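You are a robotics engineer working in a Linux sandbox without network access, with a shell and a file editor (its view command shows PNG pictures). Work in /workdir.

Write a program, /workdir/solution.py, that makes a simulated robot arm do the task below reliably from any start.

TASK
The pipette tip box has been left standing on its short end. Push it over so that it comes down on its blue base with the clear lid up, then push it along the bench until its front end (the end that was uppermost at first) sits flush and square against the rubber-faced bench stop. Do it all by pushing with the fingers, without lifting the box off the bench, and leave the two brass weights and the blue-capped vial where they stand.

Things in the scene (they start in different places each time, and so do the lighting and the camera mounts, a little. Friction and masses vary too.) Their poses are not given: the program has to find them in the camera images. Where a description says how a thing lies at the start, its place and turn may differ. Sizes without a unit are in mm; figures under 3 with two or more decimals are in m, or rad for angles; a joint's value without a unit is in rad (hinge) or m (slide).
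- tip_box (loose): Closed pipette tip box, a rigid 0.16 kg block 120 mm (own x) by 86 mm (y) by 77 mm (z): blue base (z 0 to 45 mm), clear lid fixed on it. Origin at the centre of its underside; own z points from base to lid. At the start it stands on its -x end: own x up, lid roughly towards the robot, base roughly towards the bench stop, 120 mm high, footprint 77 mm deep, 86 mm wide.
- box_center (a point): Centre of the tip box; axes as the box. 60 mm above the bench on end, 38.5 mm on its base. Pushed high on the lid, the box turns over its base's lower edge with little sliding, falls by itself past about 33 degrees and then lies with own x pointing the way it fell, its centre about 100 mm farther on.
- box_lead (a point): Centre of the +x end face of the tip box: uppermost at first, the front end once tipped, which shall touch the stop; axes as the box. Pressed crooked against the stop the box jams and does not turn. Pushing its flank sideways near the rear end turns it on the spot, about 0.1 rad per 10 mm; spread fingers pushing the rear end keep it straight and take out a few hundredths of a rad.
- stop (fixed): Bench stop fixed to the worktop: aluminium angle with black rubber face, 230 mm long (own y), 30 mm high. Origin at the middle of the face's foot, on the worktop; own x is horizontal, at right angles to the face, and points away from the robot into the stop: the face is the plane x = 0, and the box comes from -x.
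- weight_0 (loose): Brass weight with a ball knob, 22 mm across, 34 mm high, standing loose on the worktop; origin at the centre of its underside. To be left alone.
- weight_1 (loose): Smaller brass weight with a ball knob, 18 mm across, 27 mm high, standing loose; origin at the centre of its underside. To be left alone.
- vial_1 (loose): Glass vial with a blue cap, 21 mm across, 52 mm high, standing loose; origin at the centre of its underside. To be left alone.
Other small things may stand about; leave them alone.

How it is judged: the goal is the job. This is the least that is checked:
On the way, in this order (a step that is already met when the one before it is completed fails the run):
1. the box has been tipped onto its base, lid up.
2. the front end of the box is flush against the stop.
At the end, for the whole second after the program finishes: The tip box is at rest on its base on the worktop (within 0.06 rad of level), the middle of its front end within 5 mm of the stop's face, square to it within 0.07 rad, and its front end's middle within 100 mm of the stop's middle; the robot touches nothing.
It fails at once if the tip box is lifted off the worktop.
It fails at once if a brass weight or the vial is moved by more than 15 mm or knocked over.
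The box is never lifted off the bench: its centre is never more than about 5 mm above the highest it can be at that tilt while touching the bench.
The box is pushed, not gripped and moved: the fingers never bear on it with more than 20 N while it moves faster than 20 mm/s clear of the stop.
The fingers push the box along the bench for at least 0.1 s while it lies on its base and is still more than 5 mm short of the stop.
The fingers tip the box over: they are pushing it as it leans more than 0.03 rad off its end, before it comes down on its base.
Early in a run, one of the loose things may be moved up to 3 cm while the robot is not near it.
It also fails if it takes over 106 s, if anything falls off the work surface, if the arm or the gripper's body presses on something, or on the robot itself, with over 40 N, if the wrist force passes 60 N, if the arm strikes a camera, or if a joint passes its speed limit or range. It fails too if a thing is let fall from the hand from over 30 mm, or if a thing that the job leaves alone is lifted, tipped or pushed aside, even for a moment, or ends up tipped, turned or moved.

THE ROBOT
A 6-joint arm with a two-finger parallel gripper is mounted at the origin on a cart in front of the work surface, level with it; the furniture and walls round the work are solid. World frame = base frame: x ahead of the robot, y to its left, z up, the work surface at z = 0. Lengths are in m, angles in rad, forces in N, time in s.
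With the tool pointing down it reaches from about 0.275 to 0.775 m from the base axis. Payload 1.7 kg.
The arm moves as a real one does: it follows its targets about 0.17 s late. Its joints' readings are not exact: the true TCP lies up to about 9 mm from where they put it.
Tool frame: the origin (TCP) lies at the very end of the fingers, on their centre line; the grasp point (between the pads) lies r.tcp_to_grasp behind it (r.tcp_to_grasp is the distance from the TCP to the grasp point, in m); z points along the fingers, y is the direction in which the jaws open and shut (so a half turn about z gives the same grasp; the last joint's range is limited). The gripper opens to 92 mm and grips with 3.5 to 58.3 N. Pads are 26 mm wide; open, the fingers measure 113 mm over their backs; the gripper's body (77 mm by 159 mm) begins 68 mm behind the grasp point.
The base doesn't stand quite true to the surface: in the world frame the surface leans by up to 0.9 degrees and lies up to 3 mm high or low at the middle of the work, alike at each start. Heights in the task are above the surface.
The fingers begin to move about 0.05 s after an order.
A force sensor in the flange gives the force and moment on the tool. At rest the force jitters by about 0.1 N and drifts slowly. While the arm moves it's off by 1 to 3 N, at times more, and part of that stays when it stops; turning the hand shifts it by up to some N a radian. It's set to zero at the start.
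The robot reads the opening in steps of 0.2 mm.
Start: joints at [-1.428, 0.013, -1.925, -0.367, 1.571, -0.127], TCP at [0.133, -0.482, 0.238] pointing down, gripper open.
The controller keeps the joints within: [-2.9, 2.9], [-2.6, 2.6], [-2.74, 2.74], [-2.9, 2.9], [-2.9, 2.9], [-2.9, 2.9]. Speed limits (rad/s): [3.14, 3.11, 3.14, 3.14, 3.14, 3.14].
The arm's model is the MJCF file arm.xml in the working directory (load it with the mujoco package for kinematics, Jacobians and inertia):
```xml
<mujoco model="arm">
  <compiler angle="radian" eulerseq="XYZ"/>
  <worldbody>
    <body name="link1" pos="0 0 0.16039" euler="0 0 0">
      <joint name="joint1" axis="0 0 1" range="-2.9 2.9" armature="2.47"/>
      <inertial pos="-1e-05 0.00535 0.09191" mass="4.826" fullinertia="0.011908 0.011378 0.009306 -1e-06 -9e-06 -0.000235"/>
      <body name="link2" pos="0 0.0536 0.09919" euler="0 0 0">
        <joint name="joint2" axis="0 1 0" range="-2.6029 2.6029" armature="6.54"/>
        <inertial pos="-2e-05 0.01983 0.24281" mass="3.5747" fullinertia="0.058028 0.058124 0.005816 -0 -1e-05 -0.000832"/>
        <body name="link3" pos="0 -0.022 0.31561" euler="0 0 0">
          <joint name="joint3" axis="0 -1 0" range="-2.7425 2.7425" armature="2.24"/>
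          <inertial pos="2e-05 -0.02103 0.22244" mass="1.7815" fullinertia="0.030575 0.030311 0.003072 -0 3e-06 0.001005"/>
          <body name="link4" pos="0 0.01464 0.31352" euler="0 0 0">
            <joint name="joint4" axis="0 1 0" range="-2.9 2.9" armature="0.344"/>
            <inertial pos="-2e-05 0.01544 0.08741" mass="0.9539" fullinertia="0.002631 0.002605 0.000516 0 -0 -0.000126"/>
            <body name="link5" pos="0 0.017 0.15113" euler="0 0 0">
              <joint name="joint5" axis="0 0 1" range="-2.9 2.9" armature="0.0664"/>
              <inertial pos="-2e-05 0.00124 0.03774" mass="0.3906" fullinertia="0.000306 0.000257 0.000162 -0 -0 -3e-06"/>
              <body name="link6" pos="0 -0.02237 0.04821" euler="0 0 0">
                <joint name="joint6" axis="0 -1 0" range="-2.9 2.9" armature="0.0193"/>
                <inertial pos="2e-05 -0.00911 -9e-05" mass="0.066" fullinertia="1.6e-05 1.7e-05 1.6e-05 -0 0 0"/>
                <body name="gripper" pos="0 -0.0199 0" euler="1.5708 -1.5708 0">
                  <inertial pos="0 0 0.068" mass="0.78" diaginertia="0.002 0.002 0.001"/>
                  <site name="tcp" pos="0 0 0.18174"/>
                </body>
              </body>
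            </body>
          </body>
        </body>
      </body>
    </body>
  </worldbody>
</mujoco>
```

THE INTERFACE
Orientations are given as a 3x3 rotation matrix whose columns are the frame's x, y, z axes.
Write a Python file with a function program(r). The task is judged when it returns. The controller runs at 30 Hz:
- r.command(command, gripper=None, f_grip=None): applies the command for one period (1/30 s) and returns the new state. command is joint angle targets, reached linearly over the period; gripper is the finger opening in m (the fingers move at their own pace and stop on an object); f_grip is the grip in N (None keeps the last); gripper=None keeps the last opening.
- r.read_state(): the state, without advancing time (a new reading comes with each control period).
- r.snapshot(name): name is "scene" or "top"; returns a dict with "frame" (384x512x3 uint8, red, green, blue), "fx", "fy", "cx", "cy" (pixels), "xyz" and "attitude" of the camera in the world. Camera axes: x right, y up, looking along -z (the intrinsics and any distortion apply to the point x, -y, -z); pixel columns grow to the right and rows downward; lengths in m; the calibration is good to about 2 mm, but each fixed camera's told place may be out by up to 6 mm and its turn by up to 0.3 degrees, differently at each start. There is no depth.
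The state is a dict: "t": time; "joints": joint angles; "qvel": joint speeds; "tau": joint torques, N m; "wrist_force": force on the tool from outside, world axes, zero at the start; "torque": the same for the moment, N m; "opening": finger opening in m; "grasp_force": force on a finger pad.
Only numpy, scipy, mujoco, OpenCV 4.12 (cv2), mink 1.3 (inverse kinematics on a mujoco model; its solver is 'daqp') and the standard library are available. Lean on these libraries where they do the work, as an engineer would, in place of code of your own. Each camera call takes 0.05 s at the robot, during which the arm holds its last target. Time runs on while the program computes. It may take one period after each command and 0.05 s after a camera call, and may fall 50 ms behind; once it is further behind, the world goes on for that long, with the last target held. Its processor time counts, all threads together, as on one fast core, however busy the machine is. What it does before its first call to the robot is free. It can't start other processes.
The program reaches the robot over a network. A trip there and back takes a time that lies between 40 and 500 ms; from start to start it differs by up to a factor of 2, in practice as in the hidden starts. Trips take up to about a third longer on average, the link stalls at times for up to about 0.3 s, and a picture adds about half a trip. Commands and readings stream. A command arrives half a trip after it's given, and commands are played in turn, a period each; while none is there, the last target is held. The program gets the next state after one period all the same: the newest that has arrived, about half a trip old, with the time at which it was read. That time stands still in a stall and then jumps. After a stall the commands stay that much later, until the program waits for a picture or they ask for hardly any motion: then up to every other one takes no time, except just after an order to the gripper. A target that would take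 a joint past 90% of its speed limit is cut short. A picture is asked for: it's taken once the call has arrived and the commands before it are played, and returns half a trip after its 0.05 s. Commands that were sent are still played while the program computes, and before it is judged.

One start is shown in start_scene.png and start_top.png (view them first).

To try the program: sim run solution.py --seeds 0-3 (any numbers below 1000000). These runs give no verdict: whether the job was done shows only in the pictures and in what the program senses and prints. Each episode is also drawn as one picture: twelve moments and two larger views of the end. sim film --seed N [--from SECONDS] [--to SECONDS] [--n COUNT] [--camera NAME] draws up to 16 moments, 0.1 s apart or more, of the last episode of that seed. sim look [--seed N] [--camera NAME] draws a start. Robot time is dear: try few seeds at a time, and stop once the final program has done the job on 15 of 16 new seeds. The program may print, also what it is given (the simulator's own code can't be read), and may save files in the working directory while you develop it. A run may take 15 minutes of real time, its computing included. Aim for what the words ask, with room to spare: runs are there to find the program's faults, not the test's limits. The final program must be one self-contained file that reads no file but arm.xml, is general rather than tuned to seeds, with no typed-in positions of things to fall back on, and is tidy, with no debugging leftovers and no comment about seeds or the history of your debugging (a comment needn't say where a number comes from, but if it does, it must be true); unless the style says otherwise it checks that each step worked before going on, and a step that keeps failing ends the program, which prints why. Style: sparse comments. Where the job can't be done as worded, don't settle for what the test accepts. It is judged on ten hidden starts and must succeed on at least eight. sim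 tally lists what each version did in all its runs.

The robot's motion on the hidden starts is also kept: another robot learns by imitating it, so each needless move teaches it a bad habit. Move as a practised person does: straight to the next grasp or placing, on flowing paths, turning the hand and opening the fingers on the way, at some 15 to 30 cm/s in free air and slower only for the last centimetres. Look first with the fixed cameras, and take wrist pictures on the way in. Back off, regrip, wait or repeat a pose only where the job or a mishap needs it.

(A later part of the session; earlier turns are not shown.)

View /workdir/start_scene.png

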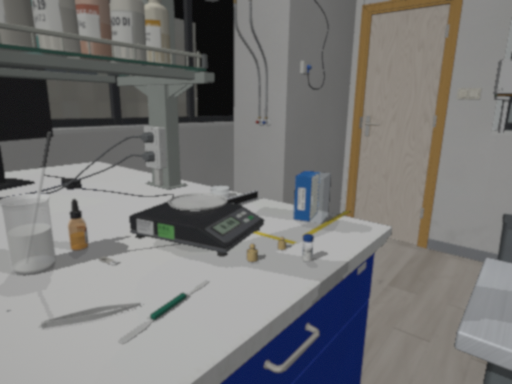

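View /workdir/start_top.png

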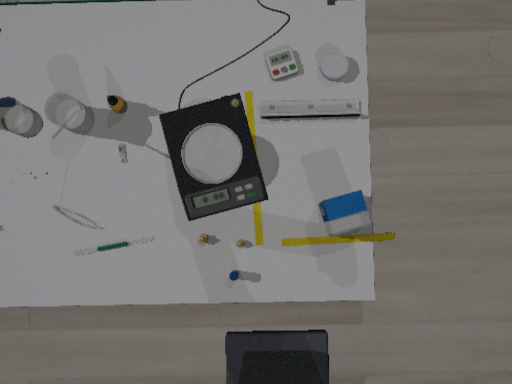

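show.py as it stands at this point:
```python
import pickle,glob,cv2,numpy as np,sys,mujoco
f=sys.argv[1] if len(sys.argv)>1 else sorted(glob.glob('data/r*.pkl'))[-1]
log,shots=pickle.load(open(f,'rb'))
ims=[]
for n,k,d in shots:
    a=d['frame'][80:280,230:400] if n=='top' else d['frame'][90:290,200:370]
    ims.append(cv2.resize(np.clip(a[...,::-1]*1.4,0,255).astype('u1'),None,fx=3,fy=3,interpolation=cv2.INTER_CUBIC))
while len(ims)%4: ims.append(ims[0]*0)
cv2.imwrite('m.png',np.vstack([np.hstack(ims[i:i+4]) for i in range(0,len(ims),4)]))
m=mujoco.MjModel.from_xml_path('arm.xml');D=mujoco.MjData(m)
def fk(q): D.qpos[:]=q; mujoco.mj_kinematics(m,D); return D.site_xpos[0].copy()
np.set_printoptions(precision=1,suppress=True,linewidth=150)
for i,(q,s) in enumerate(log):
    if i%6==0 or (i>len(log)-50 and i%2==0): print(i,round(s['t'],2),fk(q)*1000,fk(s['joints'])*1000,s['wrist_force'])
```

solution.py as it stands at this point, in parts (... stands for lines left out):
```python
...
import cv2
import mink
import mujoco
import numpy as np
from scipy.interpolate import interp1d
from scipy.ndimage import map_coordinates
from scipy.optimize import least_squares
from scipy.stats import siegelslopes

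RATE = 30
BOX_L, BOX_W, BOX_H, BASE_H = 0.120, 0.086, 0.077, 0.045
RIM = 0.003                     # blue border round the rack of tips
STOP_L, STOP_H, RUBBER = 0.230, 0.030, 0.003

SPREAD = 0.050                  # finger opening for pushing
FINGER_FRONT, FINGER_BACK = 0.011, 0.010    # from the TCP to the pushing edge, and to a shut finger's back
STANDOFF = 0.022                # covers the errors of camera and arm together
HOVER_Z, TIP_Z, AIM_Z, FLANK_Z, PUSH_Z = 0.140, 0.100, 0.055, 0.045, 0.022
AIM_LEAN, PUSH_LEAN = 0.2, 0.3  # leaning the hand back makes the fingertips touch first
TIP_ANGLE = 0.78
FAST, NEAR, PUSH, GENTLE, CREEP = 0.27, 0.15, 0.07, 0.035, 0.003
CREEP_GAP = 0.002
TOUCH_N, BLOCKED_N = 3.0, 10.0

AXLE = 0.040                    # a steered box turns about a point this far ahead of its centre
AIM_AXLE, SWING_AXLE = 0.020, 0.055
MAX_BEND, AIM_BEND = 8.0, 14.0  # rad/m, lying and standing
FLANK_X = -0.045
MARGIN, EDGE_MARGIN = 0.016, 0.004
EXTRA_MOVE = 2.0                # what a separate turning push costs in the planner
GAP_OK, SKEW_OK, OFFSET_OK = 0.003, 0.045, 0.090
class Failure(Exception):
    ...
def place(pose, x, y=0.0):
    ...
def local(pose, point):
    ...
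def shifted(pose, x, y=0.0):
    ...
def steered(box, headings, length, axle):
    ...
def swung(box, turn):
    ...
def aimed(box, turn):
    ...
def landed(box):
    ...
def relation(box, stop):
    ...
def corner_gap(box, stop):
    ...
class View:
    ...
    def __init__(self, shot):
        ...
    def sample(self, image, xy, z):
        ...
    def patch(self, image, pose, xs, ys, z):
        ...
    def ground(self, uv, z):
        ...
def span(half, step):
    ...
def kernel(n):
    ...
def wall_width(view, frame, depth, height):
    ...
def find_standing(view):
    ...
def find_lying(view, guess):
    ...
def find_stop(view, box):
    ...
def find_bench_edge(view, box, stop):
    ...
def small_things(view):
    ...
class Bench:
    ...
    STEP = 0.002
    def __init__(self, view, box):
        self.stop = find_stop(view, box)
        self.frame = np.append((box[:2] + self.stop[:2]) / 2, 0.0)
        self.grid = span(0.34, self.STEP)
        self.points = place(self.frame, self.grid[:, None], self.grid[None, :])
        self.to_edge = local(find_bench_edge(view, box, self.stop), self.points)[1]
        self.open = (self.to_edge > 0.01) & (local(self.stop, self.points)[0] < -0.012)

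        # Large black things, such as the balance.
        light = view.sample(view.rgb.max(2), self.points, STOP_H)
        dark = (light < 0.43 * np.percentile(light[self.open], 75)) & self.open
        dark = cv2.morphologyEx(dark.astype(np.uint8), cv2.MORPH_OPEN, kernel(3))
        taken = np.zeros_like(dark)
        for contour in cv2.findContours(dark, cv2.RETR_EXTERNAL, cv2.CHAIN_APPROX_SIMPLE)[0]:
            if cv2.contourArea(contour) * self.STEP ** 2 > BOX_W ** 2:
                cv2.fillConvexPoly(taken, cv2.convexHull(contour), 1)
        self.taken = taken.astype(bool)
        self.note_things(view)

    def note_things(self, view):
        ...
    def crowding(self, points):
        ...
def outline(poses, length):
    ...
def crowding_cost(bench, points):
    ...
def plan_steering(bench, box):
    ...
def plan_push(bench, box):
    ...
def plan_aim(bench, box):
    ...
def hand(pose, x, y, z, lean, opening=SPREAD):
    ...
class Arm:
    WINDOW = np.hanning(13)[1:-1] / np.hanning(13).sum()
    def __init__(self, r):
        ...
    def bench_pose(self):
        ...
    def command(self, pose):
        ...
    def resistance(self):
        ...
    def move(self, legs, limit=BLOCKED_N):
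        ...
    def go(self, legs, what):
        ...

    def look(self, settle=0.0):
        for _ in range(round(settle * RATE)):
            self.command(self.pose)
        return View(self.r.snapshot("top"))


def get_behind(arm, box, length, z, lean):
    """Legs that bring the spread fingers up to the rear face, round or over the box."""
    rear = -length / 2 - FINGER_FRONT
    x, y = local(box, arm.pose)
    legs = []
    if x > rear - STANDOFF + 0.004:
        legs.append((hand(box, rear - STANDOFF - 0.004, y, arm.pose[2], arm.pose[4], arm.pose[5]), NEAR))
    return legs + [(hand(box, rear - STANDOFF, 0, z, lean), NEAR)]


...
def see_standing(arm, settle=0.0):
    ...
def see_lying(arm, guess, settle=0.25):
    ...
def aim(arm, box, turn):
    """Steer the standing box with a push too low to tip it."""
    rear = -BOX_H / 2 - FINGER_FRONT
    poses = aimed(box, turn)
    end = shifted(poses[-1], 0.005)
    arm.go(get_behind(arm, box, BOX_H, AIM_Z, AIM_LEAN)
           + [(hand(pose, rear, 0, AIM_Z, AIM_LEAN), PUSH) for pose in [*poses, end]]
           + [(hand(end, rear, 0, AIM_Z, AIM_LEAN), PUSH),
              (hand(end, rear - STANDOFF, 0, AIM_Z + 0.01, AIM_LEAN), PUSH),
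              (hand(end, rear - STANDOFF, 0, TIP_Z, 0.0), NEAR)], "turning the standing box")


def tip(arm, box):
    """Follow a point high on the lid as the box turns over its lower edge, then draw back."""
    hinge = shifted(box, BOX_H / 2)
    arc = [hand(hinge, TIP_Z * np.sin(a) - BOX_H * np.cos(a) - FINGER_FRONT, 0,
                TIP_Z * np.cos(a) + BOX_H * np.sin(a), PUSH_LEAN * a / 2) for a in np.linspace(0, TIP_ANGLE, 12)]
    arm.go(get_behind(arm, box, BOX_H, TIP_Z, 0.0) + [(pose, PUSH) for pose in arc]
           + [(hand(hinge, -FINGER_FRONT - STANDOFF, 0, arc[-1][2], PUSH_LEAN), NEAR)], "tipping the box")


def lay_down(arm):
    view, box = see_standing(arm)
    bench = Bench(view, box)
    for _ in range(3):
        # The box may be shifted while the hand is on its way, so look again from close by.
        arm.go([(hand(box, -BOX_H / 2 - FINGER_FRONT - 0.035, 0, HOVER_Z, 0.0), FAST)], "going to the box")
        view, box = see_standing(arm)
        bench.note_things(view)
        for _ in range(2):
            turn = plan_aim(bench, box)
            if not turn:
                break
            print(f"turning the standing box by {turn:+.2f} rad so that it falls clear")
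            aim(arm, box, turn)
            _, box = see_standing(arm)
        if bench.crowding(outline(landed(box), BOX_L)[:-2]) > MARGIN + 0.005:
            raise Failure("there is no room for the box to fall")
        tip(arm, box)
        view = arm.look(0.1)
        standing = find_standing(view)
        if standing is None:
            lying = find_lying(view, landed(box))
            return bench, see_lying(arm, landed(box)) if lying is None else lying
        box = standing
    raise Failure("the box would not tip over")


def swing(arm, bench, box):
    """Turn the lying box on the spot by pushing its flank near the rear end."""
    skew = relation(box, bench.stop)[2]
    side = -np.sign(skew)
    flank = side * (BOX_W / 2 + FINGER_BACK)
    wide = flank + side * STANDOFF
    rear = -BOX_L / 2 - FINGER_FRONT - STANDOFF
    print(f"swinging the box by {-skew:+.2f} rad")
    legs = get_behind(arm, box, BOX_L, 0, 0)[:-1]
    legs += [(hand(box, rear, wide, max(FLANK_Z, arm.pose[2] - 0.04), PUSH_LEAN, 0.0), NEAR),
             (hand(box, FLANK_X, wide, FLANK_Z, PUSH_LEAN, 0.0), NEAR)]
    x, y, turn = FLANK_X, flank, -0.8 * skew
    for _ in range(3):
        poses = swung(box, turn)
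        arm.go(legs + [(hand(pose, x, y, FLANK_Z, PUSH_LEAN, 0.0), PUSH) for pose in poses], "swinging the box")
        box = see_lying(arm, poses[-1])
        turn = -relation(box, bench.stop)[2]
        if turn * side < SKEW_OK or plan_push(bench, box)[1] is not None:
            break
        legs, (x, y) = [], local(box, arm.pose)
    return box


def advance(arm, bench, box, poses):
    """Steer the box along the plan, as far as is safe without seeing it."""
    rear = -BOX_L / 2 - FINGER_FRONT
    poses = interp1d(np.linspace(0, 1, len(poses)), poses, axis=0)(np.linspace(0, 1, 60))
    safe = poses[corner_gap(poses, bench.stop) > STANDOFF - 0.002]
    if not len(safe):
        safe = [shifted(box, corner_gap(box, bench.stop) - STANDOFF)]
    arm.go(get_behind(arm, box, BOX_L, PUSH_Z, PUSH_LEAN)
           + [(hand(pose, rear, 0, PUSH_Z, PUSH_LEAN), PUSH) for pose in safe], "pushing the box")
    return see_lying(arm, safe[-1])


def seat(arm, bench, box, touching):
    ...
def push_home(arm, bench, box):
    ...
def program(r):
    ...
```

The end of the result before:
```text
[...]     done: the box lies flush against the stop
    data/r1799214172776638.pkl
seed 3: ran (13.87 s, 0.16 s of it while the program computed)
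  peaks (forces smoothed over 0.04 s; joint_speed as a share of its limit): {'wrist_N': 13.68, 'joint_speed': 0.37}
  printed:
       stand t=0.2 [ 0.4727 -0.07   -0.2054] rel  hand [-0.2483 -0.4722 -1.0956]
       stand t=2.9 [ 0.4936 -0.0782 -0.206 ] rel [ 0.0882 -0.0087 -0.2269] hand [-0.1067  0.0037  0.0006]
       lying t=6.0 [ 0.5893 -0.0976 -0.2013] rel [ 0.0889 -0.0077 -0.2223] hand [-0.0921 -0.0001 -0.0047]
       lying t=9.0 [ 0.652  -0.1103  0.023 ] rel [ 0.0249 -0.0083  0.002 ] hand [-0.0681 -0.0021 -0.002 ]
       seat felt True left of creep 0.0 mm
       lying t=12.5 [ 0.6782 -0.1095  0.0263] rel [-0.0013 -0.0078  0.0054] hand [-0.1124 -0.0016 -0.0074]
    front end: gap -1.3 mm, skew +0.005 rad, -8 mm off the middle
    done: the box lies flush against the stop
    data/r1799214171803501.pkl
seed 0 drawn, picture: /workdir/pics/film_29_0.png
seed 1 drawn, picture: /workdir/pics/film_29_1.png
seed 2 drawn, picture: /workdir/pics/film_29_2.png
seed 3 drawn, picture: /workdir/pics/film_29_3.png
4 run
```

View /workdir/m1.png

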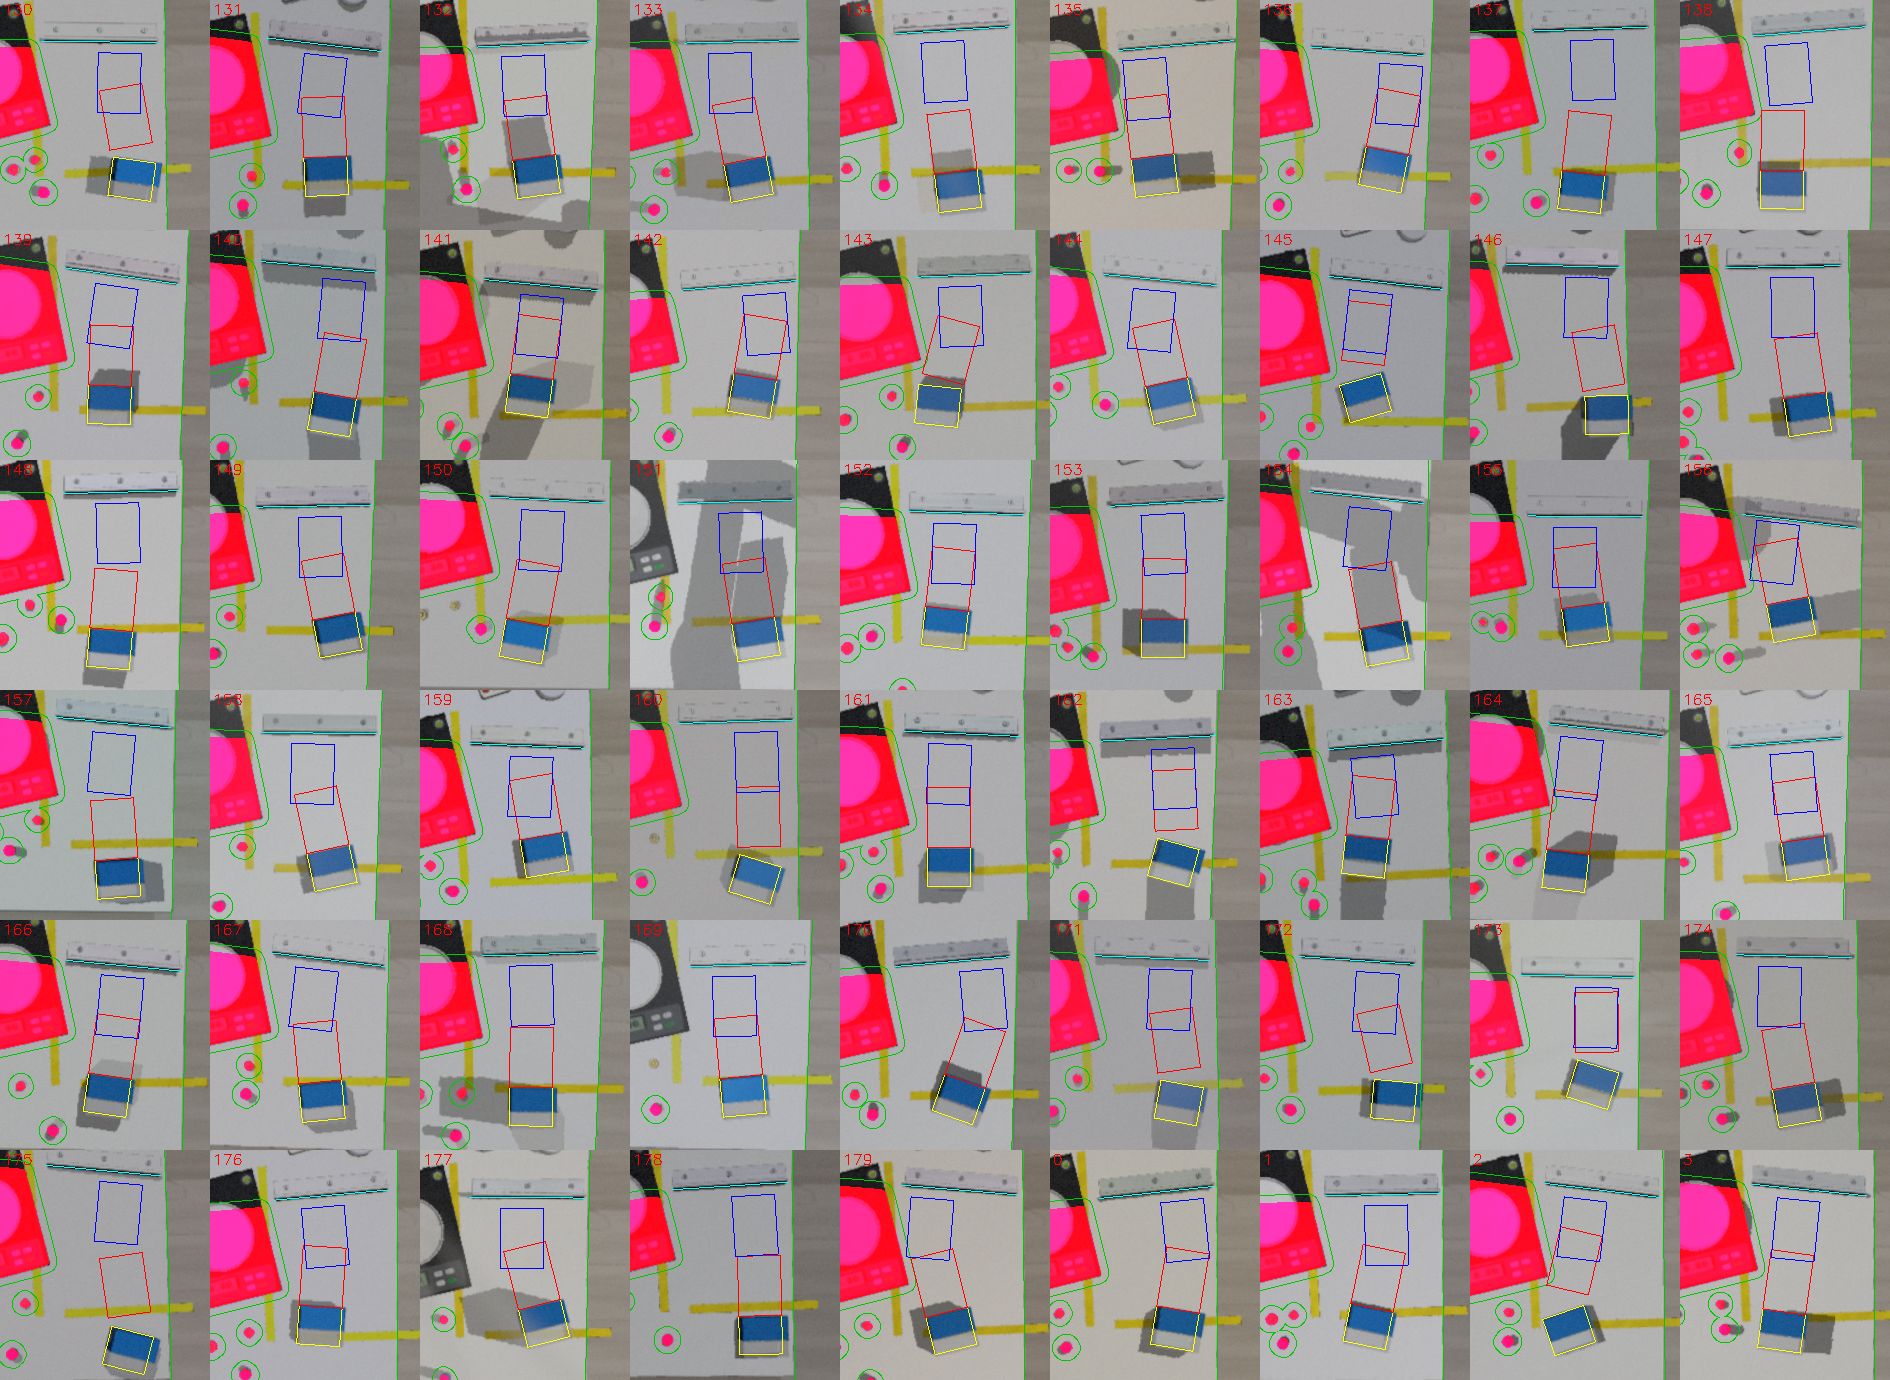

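```bash
cd /workdir; sim film --seed 0 --from 3.6 --to 6.0 --n 12 --camera scene; sim film --seed 0 --from 3.6 --to 6.0 --n 12 --camera top; python3 show.py data/r1799214174114878.pkl | sed -n 12,50p
```

```text
picture: /workdir/pics/part_0_0.png
picture: /workdir/pics/part_1_0.png
66 2.55 [405.8 -56.9 141.4] [ 372.3 -107.1  152.8] [-8.  -4.5 -0.4]
72 3.07 [409.7 -50.8 139.9] [408.6 -51.7 140.4] [-7.5 -5.3 -0.7]
78 3.27 [411.2 -50.3 129.8] [409.4 -51.3 140.3] [-7.7 -5.7 -0.3]
84 3.46 [415.1 -48.9 102.8] [413.8 -50.8 138.5] [-9.  -5.1  1. ]
90 3.66 [419.1 -47.5  74.9] [417. -48. 116.] [-8.7 -6.1 -1.2]
96 3.87 [426.2 -45.1  56.2] [420.9 -46.5  86.5] [-8.2 -5.5 -1.5]
102 4.06 [438.6 -40.6  55. ] [424.  -44.2  61.7] [-7.9 -5.3 -0.5]
108 4.27 [446.  -33.9  55. ] [433.4 -42.2  54.3] [-7.9 -6.5 -1.8]
114 4.47 [450.9 -26.5  55. ] [444.7 -36.6  56.5] [-8.4 -5.5 -1.8]
120 4.67 [456.4 -19.5  55. ] [449.8 -29.1  56.1] [-9.  -5.7 -2.7]
126 4.86 [462.6 -13.1  55. ] [454.9 -22.2  56.1] [-8.4 -5.5 -2.2]
132 5.06 [469.3  -7.2  55. ] [461.  -15.5  56.3] [-7.8 -4.8 -2.1]
138 5.26 [476.5  -2.   55. ] [468.1  -9.5  57.2] [-7.9 -4.5 -1.3]
144 5.46 [481.5   0.4  56.2] [475.1  -3.9  57.2] [-8.3 -3.2 -1.6]
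150 5.66 [471.7   2.8  61.4] [481.6  -0.2  57.6] [-6.6 -2.3 -1.4]
156 5.87 [464.3   4.6  74. ] [476.1   1.9  59.1] [-5.8 -2.5 -1.3]
162 6.07 [463.9   4.7  94.5] [463.6   4.3  65.4] [-6.7 -1.4 -1.5]
168 6.27 [463.9   4.7 100. ] [462.9   6.9  85.6] [-7.8 -2.6 -1.2]
174 6.76 [461.    4.5 100. ] [463.1   5.6  99.2] [-7.3 -1.6 -0.2]
180 6.96 [450.9   2.8  98.3] [463.3   4.6 100.4] [-7.5 -2.5 -0. ]
186 7.15 [450.   -7.1  81.7] [455.6   3.6  99.9] [-7.4 -2.9  0.9]
192 7.35 [453.6 -19.1  61. ] [454.2  -3.3  94.4] [-7.1 -3.7  0.7]
198 7.56 [464.5 -21.9  55. ] [455.  -15.4  70.8] [-7.7 -3.3 -1.1]
204 7.76 [476.2 -19.4  55. ] [458.8 -20.9  55.2] [-8.1 -3.4 -1.8]
210 7.96 [483.  -13.6  55. ] [473.9 -22.5  57.6] [-8.9 -4.1 -1.9]
216 8.16 [489.9  -7.9  55. ] [482.1 -17.3  57.5] [-9.  -3.9 -0.9]
222 8.36 [497.2  -2.9  55. ] [488.9 -11.5  57.5] [-8.6 -4.4 -0.6]
228 8.56 [504.9   1.4  55. ] [496.1  -6.2  57.6] [-8.4 -2.2 -0.4]
234 8.75 [513.1   4.5  55. ] [502.8  -1.6  57.1] [-6.  -0.8 -1.4]
240 8.96 [513.3   6.2  57.7] [511.7   2.1  57.5] [-7.3 -2.6 -1.7]
246 9.16 [502.7  10.8  64.2] [515.1   4.3  57.3] [-5.5 -1.3 -1.6]
252 9.36 [498.9  12.5  81.2] [505.8   8.9  60.7] [-4.9 -0.4 -2.1]
258 9.56 [498.9  12.5  98.3] [496.   14.1  70.1] [-6.4 -1.3 -2. ]
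264 9.97 [498.8  12.5 100. ] [498.3  14.9  99.6] [-6.9 -1.9  0.2]
270 10.18 [502.7  10.4 100. ] [498.   13.5  99.2] [-5.8 -1.1 -0.1]
276 10.38 [514.7   5.2 100.6] [501.1  11.5 101.6] [-6.5 -1.1 -0.1]
282 10.57 [525.6   0.5 106.3] [511.4   6.8 101.6] [-6.5 -1.5  0.1]
288 10.78 [536.4  -4.1 113. ] [522.1   2.3 104.2] [-8.1 -1.1  0.9]
294 10.97 [547.9  -9.  118.3] [533.   -2.4 111.3] [-6.3 -1.4 -0.2]
```

View /workdir/pics/part_0_0.png

View /workdir/pics/part_1_0.png

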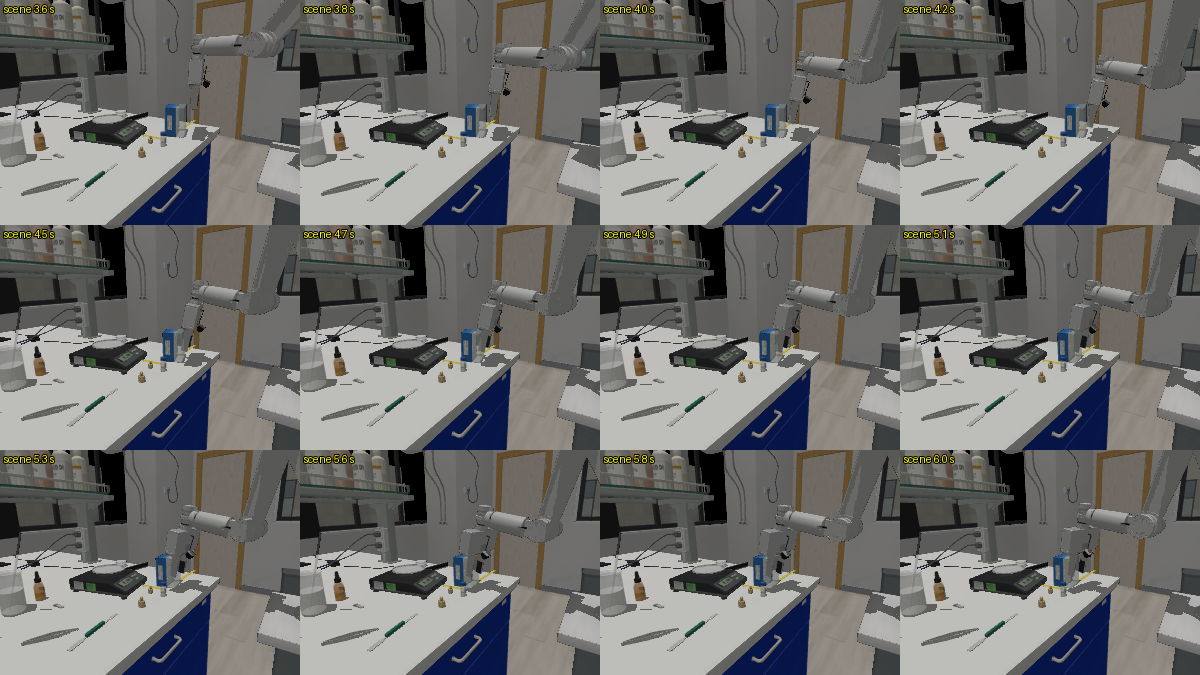

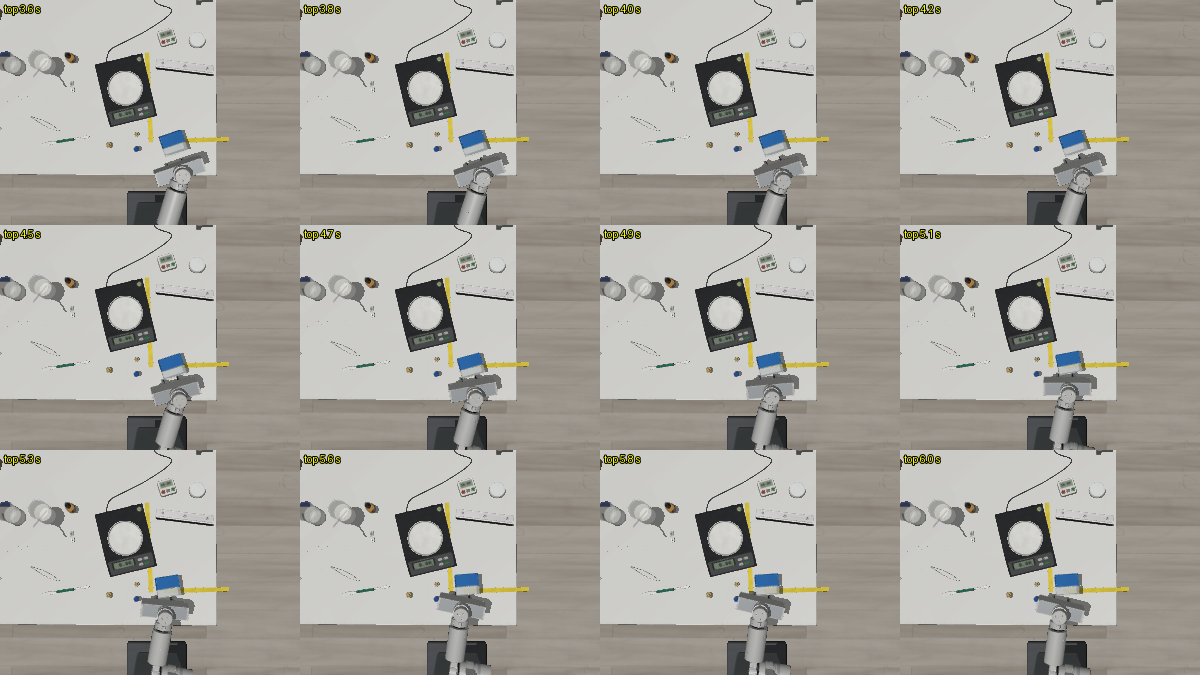

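```bash
cd /workdir; for s in 0 1 2 3; do p=$(sim film --seed $s --from 0.9 --to 3.9 --n 16 --camera top | awk '{print $2}'); python3 - $p <<'E'
import cv2,sys,numpy as np
im=cv2.imread(sys.argv[1]).astype(float); h,w=im.shape[0]//4,im.shape[1]//4; o=[]
for k in range(16):
    a=im[k//4*h:k//4*h+h,k%4*w:k%4*w+w]; m=(a[...,0]-a[...,2]>60).astype('u1'); n,l,st,c=cv2.connectedComponentsWithStats(m); i=1+st[1:,4].argmax(); o.append('%.1f:(%.1f,%.1f)'%(.9+.2*k,*c[i]))
print(*o)
E
done
```

```text
0.9:(166.8,139.4) 1.1:(166.8,139.4) 1.3:(166.8,139.4) 1.5:(166.8,139.4) 1.7:(166.8,139.4) 1.9:(166.8,139.4) 2.1:(166.8,139.4) 2.3:(166.8,139.4) 2.5:(166.8,139.4) 2.7:(166.8,139.4) 2.9:(166.8,139.4) 3.1:(166.8,139.4) 3.3:(171.5,138.6) 3.5:(171.5,138.6) 3.7:(171.5,138.6) 3.9:(171.5,138.6)
0.9:(191.8,131.2) 1.1:(191.8,131.2) 1.3:(191.8,131.2) 1.5:(191.8,131.2) 1.7:(191.8,131.2) 1.9:(191.8,131.2) 2.1:(191.8,131.2) 2.3:(191.8,131.2) 2.5:(191.8,131.2) 2.7:(194.4,124.9) 2.9:(194.4,124.9) 3.1:(194.4,124.9) 3.3:(194.4,124.9) 3.5:(194.4,124.9) 3.7:(194.4,124.9) 3.9:(194.4,124.9)
0.9:(167.1,137.6) 1.1:(167.1,137.6) 1.3:(167.1,137.6) 1.5:(164.4,133.7) 1.7:(164.4,133.7) 1.9:(164.4,133.7) 2.1:(164.4,133.7) 2.3:(164.4,133.7) 2.5:(164.4,133.7) 2.7:(164.4,133.7) 2.9:(164.4,133.7) 3.1:(164.4,133.7) 3.3:(164.4,133.7) 3.5:(164.4,133.7) 3.7:(164.4,133.7) 3.9:(164.4,133.7)
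0.9:(178.0,138.1) 1.1:(178.0,138.1) 1.3:(178.0,138.1) 1.5:(178.0,138.1) 1.7:(178.0,138.1) 1.9:(178.0,138.1) 2.1:(180.1,132.4) 2.3:(180.1,132.4) 2.5:(180.1,132.4) 2.7:(180.1,132.4) 2.9:(180.1,132.4) 3.1:(180.1,132.4) 3.3:(180.1,132.4) 3.5:(180.1,132.4) 3.7:(180.1,132.4) 3.9:(180.1,132.4)
```

```bash
cd /workdir; (cat solution.py; cat <<'E'
def program(r):
    last=None; prev=None
    while r.read_state()['t']<6.5:
        v=View(r.snapshot('top')); b=find_standing(v); t=r.read_state()['t']
        if last is not None:
            ch=cv2.morphologyEx((np.abs(v.rgb-prev).max(2)>25).astype('u1'),cv2.MORPH_OPEN,kernel(3)).sum()
            if ch>10: print('change t=%.2f'%t,ch,np.round(b-last,3))
        last=b; prev=v.rgb
E
) > watch.py; sim run watch.py --seeds 4-15 | grep -E "seed .*ran|change"
```

```text
seed 4: ran (8.02 s)
seed 5: ran (8.02 s)
seed 6: ran (7.94 s)
seed 7: ran (8.02 s)
seed 8: ran (7.98 s)
seed 9: ran (7.87 s)
seed 10: ran (8.07 s)
seed 11: ran (8.07 s)
seed 12: ran (8.0 s)
seed 13: ran (8.03 s)
seed 14: ran (8.0 s)
seed 15: ran (7.93 s)
```

```bash
cd /workdir; sed -i "s/^        last=b; prev=v.rgb/        last=b; prev=v.rgb\n        for _ in range(6): r.command(q)/; s/^    last=None; prev=None/    last=None; prev=None; q=r.read_state()['joints']/" watch.py; sim run watch.py --seeds 0-5 | grep -E "seed .*ran|change"
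```

```text
seed 0: ran (8.07 s)
seed 1: ran (8.37 s)
seed 2: ran (8.36 s)
seed 3: ran (8.3 s)
seed 4: ran (8.35 s)
seed 5: ran (8.08 s)
```

```bash
cd /workdir; (cat solution.py; cat <<'E'
def program(r):
    arm=Arm(r); v,box=see_standing(arm); prev=box
    goal=hand(box,-0.06,0,0.135,0.25); start=arm.pose.copy()
    for u in np.r_[.15,.3,.45,.55,.65,.72,.78,.84,.88,.92,.96,1,1,1]:
        arm.move([(start+(goal-start)*u,.2)]); b=find_standing(arm.look(.1))
        if b is not None and np.linalg.norm(b[:2]-prev[:2])>.005:
            print('change t=%.2f u=%.2f'%(r.read_state()['t'],u),np.round(b-prev,3),'dist to centre %.3f'%np.linalg.norm(arm.pose[:3]-np.r_[prev[:2],.06])); break
E
) > watch.py; sim run watch.py --seeds 0-7 | grep -E "seed .*ran|change"
```

```text
seed 0: ran (4.78 s)
    change t=3.43 u=0.45 [ 0.003 -0.017  0.004] dist to centre 0.367
seed 1: ran (4.88 s)
    change t=3.50 u=0.45 [ 0.023 -0.01   0.   ] dist to centre 0.321
seed 2: ran (3.74 s)
    change t=2.38 u=0.30 [0.015 0.01  0.   ] dist to centre 0.433
seed 3: ran (3.83 s)
    change t=2.46 u=0.30 [ 0.021 -0.008 -0.001] dist to centre 0.410
seed 4: ran (4.93 s)
    change t=3.56 u=0.45 [ 0.018 -0.009  0.002] dist to centre 0.332
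seed 5: ran (5.78 s)
    change t=4.43 u=0.55 [-0.026  0.012 -0.006] dist to centre 0.285
seed 6: ran (4.85 s)
    change t=3.49 u=0.45 [ 0.024 -0.003 -0.001] dist to centre 0.353
seed 7: ran (4.68 s)
    change t=3.34 u=0.45 [-0.014 -0.008  0.001] dist to centre 0.358
```

```bash
cd /workdir; cat > when.py <<'E'
import cv2,sys,numpy as np,subprocess
def when(s,t0,t1):
    p=subprocess.run(f'sim film --seed {s} --from {t0} --to {t1} --n 16 --camera top',shell=True,capture_output=True,text=True).stdout.split()[1]
    im=cv2.imread(p).astype(float); h,w=225,300; C=[]
    for k in range(im.shape[0]//h*4):
        a=im[k//4*h:k//4*h+h,k%4*w:k%4*w+w]; m=(a[...,0]-a[...,2]>60).astype('u1'); n,l,st,c=cv2.connectedComponentsWithStats(m)
        if n>1: C.append(c[1+st[1:,4].argmax()])
    d=np.linalg.norm(np.diff(C,axis=0),axis=1); k=np.argmax(d>1.5)
    print(s,'%.2f-%.2f'%(t0+(t1-t0)/15*k,t0+(t1-t0)/15*(k+1)),d[k].round(1))
for s,t1 in zip(range(8),(3.6,3.6,2.6,2.6,3.6,4.6,3.6,3.6)): when(s,round(t1-1.5,1),t1)
E
python3 when.py
```

```text
0 3.10-3.20 4.7
1 2.50-2.60 6.9
2 1.30-1.40 4.8
3 1.90-2.00 6.1
4 2.80-2.90 5.5
5 3.80-3.90 7.7
6 3.00-3.10 6.4
7 3.00-3.10 4.4
```

```bash
cd /workdir; python3 - <<'E'
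s=open('solution.py').read()
def rep(a,b):
    global s
    assert s.count(a)==1,a; s=s.replace(a,b)
rep('0.230, 0.030, 0.003','0.230, 0.030, 0.002')
rep('HOVER_Z, TIP_Z, AIM_Z, FLANK_Z, PUSH_Z = 0.140, 0.100','SHIFT_ROOM = 0.045              # the box may be shifted by 3 cm while the hand is on its way\nTIP_Z, AIM_Z, FLANK_Z, PUSH_Z = 0.100')
rep('TIP_ANGLE = 0.78','TIP_ANGLE = 0.9')
rep('FAST, NEAR, PUSH, GENTLE, CREEP = 0.27, 0.15,','FREE, PUSH, GENTLE, CREEP = 0.16,')
s=s.replace('NEAR)','FREE)')
rep("        dark = (light < 0.43 * np.percentile(light[self.open], 75)) & self.open\n","        black, white = np.percentile(light[self.open], [2, 75])\n        dark = (light < black + 0.22 * (white - black)) & self.open\n")
rep('''    legs = []
    if x > rear - STANDOFF + 0.004:
        legs.append((hand(box, rear - STANDOFF - 0.004, y, arm.pose[2], arm.pose[4], arm.pose[5]), FREE))
    return legs + [(hand(box, rear - STANDOFF, 0, z, lean), FREE)]
''','''    if x > rear + STANDOFF / 2:
        return [(hand(box, rear - STANDOFF, y + np.sign(y) * 0.01, *arm.pose[[2, 4, 5]]), FREE),
                (hand(box, rear - STANDOFF, 0, z, lean), FREE)]
    room = np.clip(rear - x, STANDOFF / 2, STANDOFF) if arm.pose[2] < height else STANDOFF
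    return [(hand(box, rear - room, 0, z, lean), FREE)]
''')
rep('def get_behind(arm, box, length, z, lean):','def get_behind(arm, box, length, height, z, lean):')
s=s.replace('get_behind(arm, box, BOX_H,','get_behind(arm, box, BOX_H, BOX_L,').replace('get_behind(arm, box, BOX_L,','get_behind(arm, box, BOX_L, BOX_H,')
rep('''        # The box may be shifted while the hand is on its way, so look again from close by.
        arm.go([(hand(box, -BOX_H / 2 - FINGER_FRONT - 0.035, 0, HOVER_Z, 0.0), FAST)], "going to the box")
        view, box = see_standing(arm)
''','''        ready = hand(box, -BOX_H / 2 - FINGER_FRONT - SHIFT_ROOM, 0, TIP_Z, 0.0)
        away = arm.pose - ready
        legs = [(ready + away * min(0.03 / np.linalg.norm(away[:3]), 1.0), FREE), (ready, PUSH)]
        arm.go(legs, "going to the box")
        view, box = see_standing(arm, 0.2)
''')
rep('''           + [(hand(end, rear, 0, AIM_Z, AIM_LEAN), PUSH),
              (hand''','''           + [(hand''')
open('solution.py','w').write(s)
E
python3 t1.py >/dev/null; cat solution.py dbg.py > dev.py; for s in 0-1 100 111 156 175; do sim run dev.py --seeds $s & done | grep -v drawn; wait
```

View /workdir/m1.png

```text
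seed 111: ran (17.3 s, 0.23 s of it while the program computed)
  peaks (forces smoothed over 0.04 s; joint_speed as a share of its limit): {'wrist_N': 14.96, 'joint_speed': 0.49}
  printed:
       stand t=0.2 [ 0.5496 -0.084   0.3002] rel  hand [-0.5153 -0.2568 -1.6012]
       stand t=4.9 [ 0.523  -0.072   0.3033] rel [0.0685 0.0696 0.273 ] hand [-0.0727 -0.0191 -0.0031]
    turning the standing box by -0.24 rad so that it falls clear
       stand t=7.5 [ 0.5377 -0.0662  0.0671] rel [0.0478 0.038  0.0367] hand [-0.0652  0.0022 -0.0037]
       lying t=10.5 [ 0.636  -0.0587  0.0677] rel [0.0478 0.039  0.0373] hand [-0.093  -0.0009 -0.0006]
       lying t=12.6 [ 0.658  -0.0562  0.0265] rel [ 0.0257  0.0383 -0.0039] hand [-0.0673 -0.0001  0.0039]
       seat felt True left of creep 0.4 mm
       lying t=15.9 [ 0.6841 -0.0559  0.0305] rel [-0.0005  0.0381  0.0002] hand [-0.1112  0.      0.0037]
    front end: gap -0.5 mm, skew +0.000 rad, +38 mm off the middle
    done: the box lies flush against the stop
    data/r1799214461851094.pkl
seed 0: ran (18.0 s, 0.25 s of it while the program computed)
  peaks (forces smoothed over 0.04 s; joint_speed as a share of its limit): {'wrist_N': 12.69, 'joint_speed': 0.53}
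  printed:
       stand t=0.2 [ 0.4897 -0.0237  0.3267] rel  hand [-0.4846 -0.3193 -1.6277]
       stand t=4.8 [ 0.4923 -0.0409  0.3218] rel [0.1397 0.0828 0.4431] hand [-0.0915  0.0167  0.005 ]
    turning the standing box by -0.48 rad so that it falls clear
       stand t=7.9 [ 0.5281 -0.0296 -0.1546] rel [ 0.0903  0.0252 -0.0333] hand [-0.0694  0.0007 -0.0036]
       lying t=10.9 [ 0.6274 -0.0448 -0.1589] rel [ 0.0883  0.025  -0.0376] hand [-0.0949 -0.0006  0.0043]
       lying t=13.6 [ 0.6927 -0.0552 -0.1245] rel [ 0.0222  0.0247 -0.0032] hand [-0.0708 -0.0006  0.0032]
       seat felt True left of creep 0.9 mm
       lying t=16.6 [ 0.7151 -0.0591 -0.1211] rel [-0.0005  0.0238  0.0002] hand [-0.1152  0.0003  0.0029]
    front end: gap -0.5 mm, skew +0.000 rad, +24 mm off the middle
    done: the box lies flush against the stop
    data/r1799214464045990.pkl
seed 1: ran (15.78 s, 0.15 s of it while the program computed)
  peaks (forces smoothed over 0.04 s; joint_speed as a share of its limit): {'wrist_N': 14.79, 'joint_speed': 0.33}
  printed:
       stand t=0.2 [ 0.484  -0.1213 -0.1674] rel  hand [-0.2858 -0.4137 -1.1336]
       stand t=4.5 [ 0.507  -0.1315 -0.1637] rel [ 0.1013 -0.0627 -0.2694] hand [-0.1188  0.0067 -0.0038]
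       lying t=7.8 [ 0.605  -0.1475 -0.1635] rel [ 0.1005 -0.0627 -0.2692] hand [-0.0938 -0.0001 -0.0002]
       lying t=11.0 [ 0.6762 -0.1535  0.1023] rel [ 0.0281 -0.0605 -0.0034] hand [-0.0648 -0.0041  0.0034]
       seat felt True left of creep 0.4 mm
       lying t=14.4 [ 0.705  -0.1503  0.1096] rel [-0.0008 -0.0598  0.0039] hand [-0.109  -0.0043 -0.0004]
    front end: gap -0.8 mm, skew +0.004 rad, -60 mm off the middle
    done: the box lies flush against the stop
    data/r1799214462009246.pkl
seed 156: ran (17.01 s, 0.15 s of it while the program computed)
  peaks (forces smoothed over 0.04 s; joint_speed as a share of its limit): {'wrist_N': 10.5, 'joint_speed': 0.29}
  printed:
       stand t=0.1 [ 0.5293 -0.0817  0.2079] rel  hand [-0.4701 -0.3096 -1.5089]
       stand t=4.7 [ 0.5479 -0.0786  0.204 ] rel [0.0323 0.0472 0.3078] hand [-0.1134  0.0005  0.0039]
       lying t=7.9 [ 0.6452 -0.0581  0.2048] rel [0.0316 0.0479 0.3086] hand [-0.0939 -0.0004 -0.0007]
    swinging the box by -0.31 rad
       lying t=10.6 [ 0.6449 -0.0482  0.0228] rel [0.0305 0.0471 0.1266] hand [-0.0491 -0.0463 -0.0649]
       lying t=12.5 [ 0.65   -0.0462 -0.0152] rel [0.0254 0.0473 0.0886] hand [-0.0697 -0.0006  0.0015]
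       seat felt True left of creep 1.0 mm
       lying t=15.7 [ 0.6761 -0.045  -0.1025] rel [-0.0007  0.046   0.0013] hand [-0.1144  0.      0.0002]
    front end: gap -0.7 mm, skew +0.001 rad, +46 mm off the middle
    done: the box lies flush against the stop
    data/r1799214464521041.pkl
seed 175: ran (18.88 s, 0.24 s of it while the program computed)
  peaks (forces smoothed over 0.04 s; joint_speed as a share of its limit): {'wrist_N': 14.63, 'joint_speed': 0.56}
  printed:
       stand t=0.2 [ 0.4189 -0.1377 -0.2694] rel  hand [-0.1838 -0.4075 -1.0316]
       stand t=4.3 [ 0.4384 -0.1407 -0.2697] rel [ 0.1749 -0.1071 -0.1563] hand [-0.1141 -0.0024  0.0003]
    turning the standing box by +0.40 rad so that it falls clear
       stand t=7.4 [ 0.4618 -0.1466  0.113 ] rel [ 0.1532 -0.05    0.2264] hand [-0.0626 -0.0056  0.0173]
       lying t=10.4 [ 0.5619 -0.1352  0.1115] rel [ 0.1509 -0.0496  0.2249] hand [-0.0953 -0.0001  0.0015]
       lying t=14.2 [ 0.6855 -0.1282 -0.1134] rel [ 0.0274 -0.042  -0.    ] hand [-0.0656  0.0024  0.    ]
       seat felt True left of creep 0.5 mm
       lying t=17.5 [ 0.7134 -0.1316 -0.1115] rel [-0.0007 -0.0421  0.0019] hand [-0.1097  0.0029 -0.0018]
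    front end: gap -0.7 mm, skew +0.002 rad, -42 mm off the middle
    done: the box lies flush against the stop
    data/r1799214464725730.pkl
1 run
2 run
1 run
seed 100: ran (18.57 s, 0.15 s of it while the program computed)
  peaks (forces smoothed over 0.04 s; joint_speed as a share of its limit): {'wrist_N': 7.68, 'joint_speed': 0.28}
  printed:
       stand t=0.2 [ 0.5484 -0.0785  0.3309] rel  hand [-0.5236 -0.2463 -1.6319]
       stand t=4.8 [ 0.5585 -0.0591  0.3281] rel [0.0422 0.0835 0.439 ] hand [-0.1103 -0.0154  0.0028]
       lying t=8.0 [ 0.6508 -0.0259  0.3008] rel [0.0426 0.0834 0.4117] hand [-0.0925 -0.0043  0.0273]
       lying t=10.1 [ 0.6544 -0.0242  0.2252] rel [0.0376 0.0813 0.3361] hand [-0.0651  0.0071 -0.043 ]
       lying t=11.3 [ 0.6551 -0.0238  0.2119] rel [0.0367 0.081  0.3228] hand [-0.0657  0.0063 -0.0551]
       lying t=12.6 [ 0.6552 -0.0236  0.2061] rel [0.0365 0.0808 0.317 ] hand [-0.0657  0.006  -0.0544]
       seat felt True left of creep 74.5 mm
       lying t=14.8 [ 0.663  -0.0238  0.1508] rel [0.0278 0.0784 0.2616] hand [-0.1095  0.0158 -0.0414]
    front end: gap 27.8 mm, skew +0.262 rad, +78 mm off the middle
       lying t=16.3 [ 0.6629 -0.0237  0.1492] rel [0.0279 0.0784 0.2601] hand [-0.0763 -0.0002  0.0015]
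       lying t=17.2 [ 0.663  -0.0237  0.1501] rel [0.0278 0.0784 0.261 ] hand [-0.0763  0.0001 -0.0009]
    stopped: the box would not sit flush against the stop
    data/r1799214470513264.pkl
1 run
1 run
```

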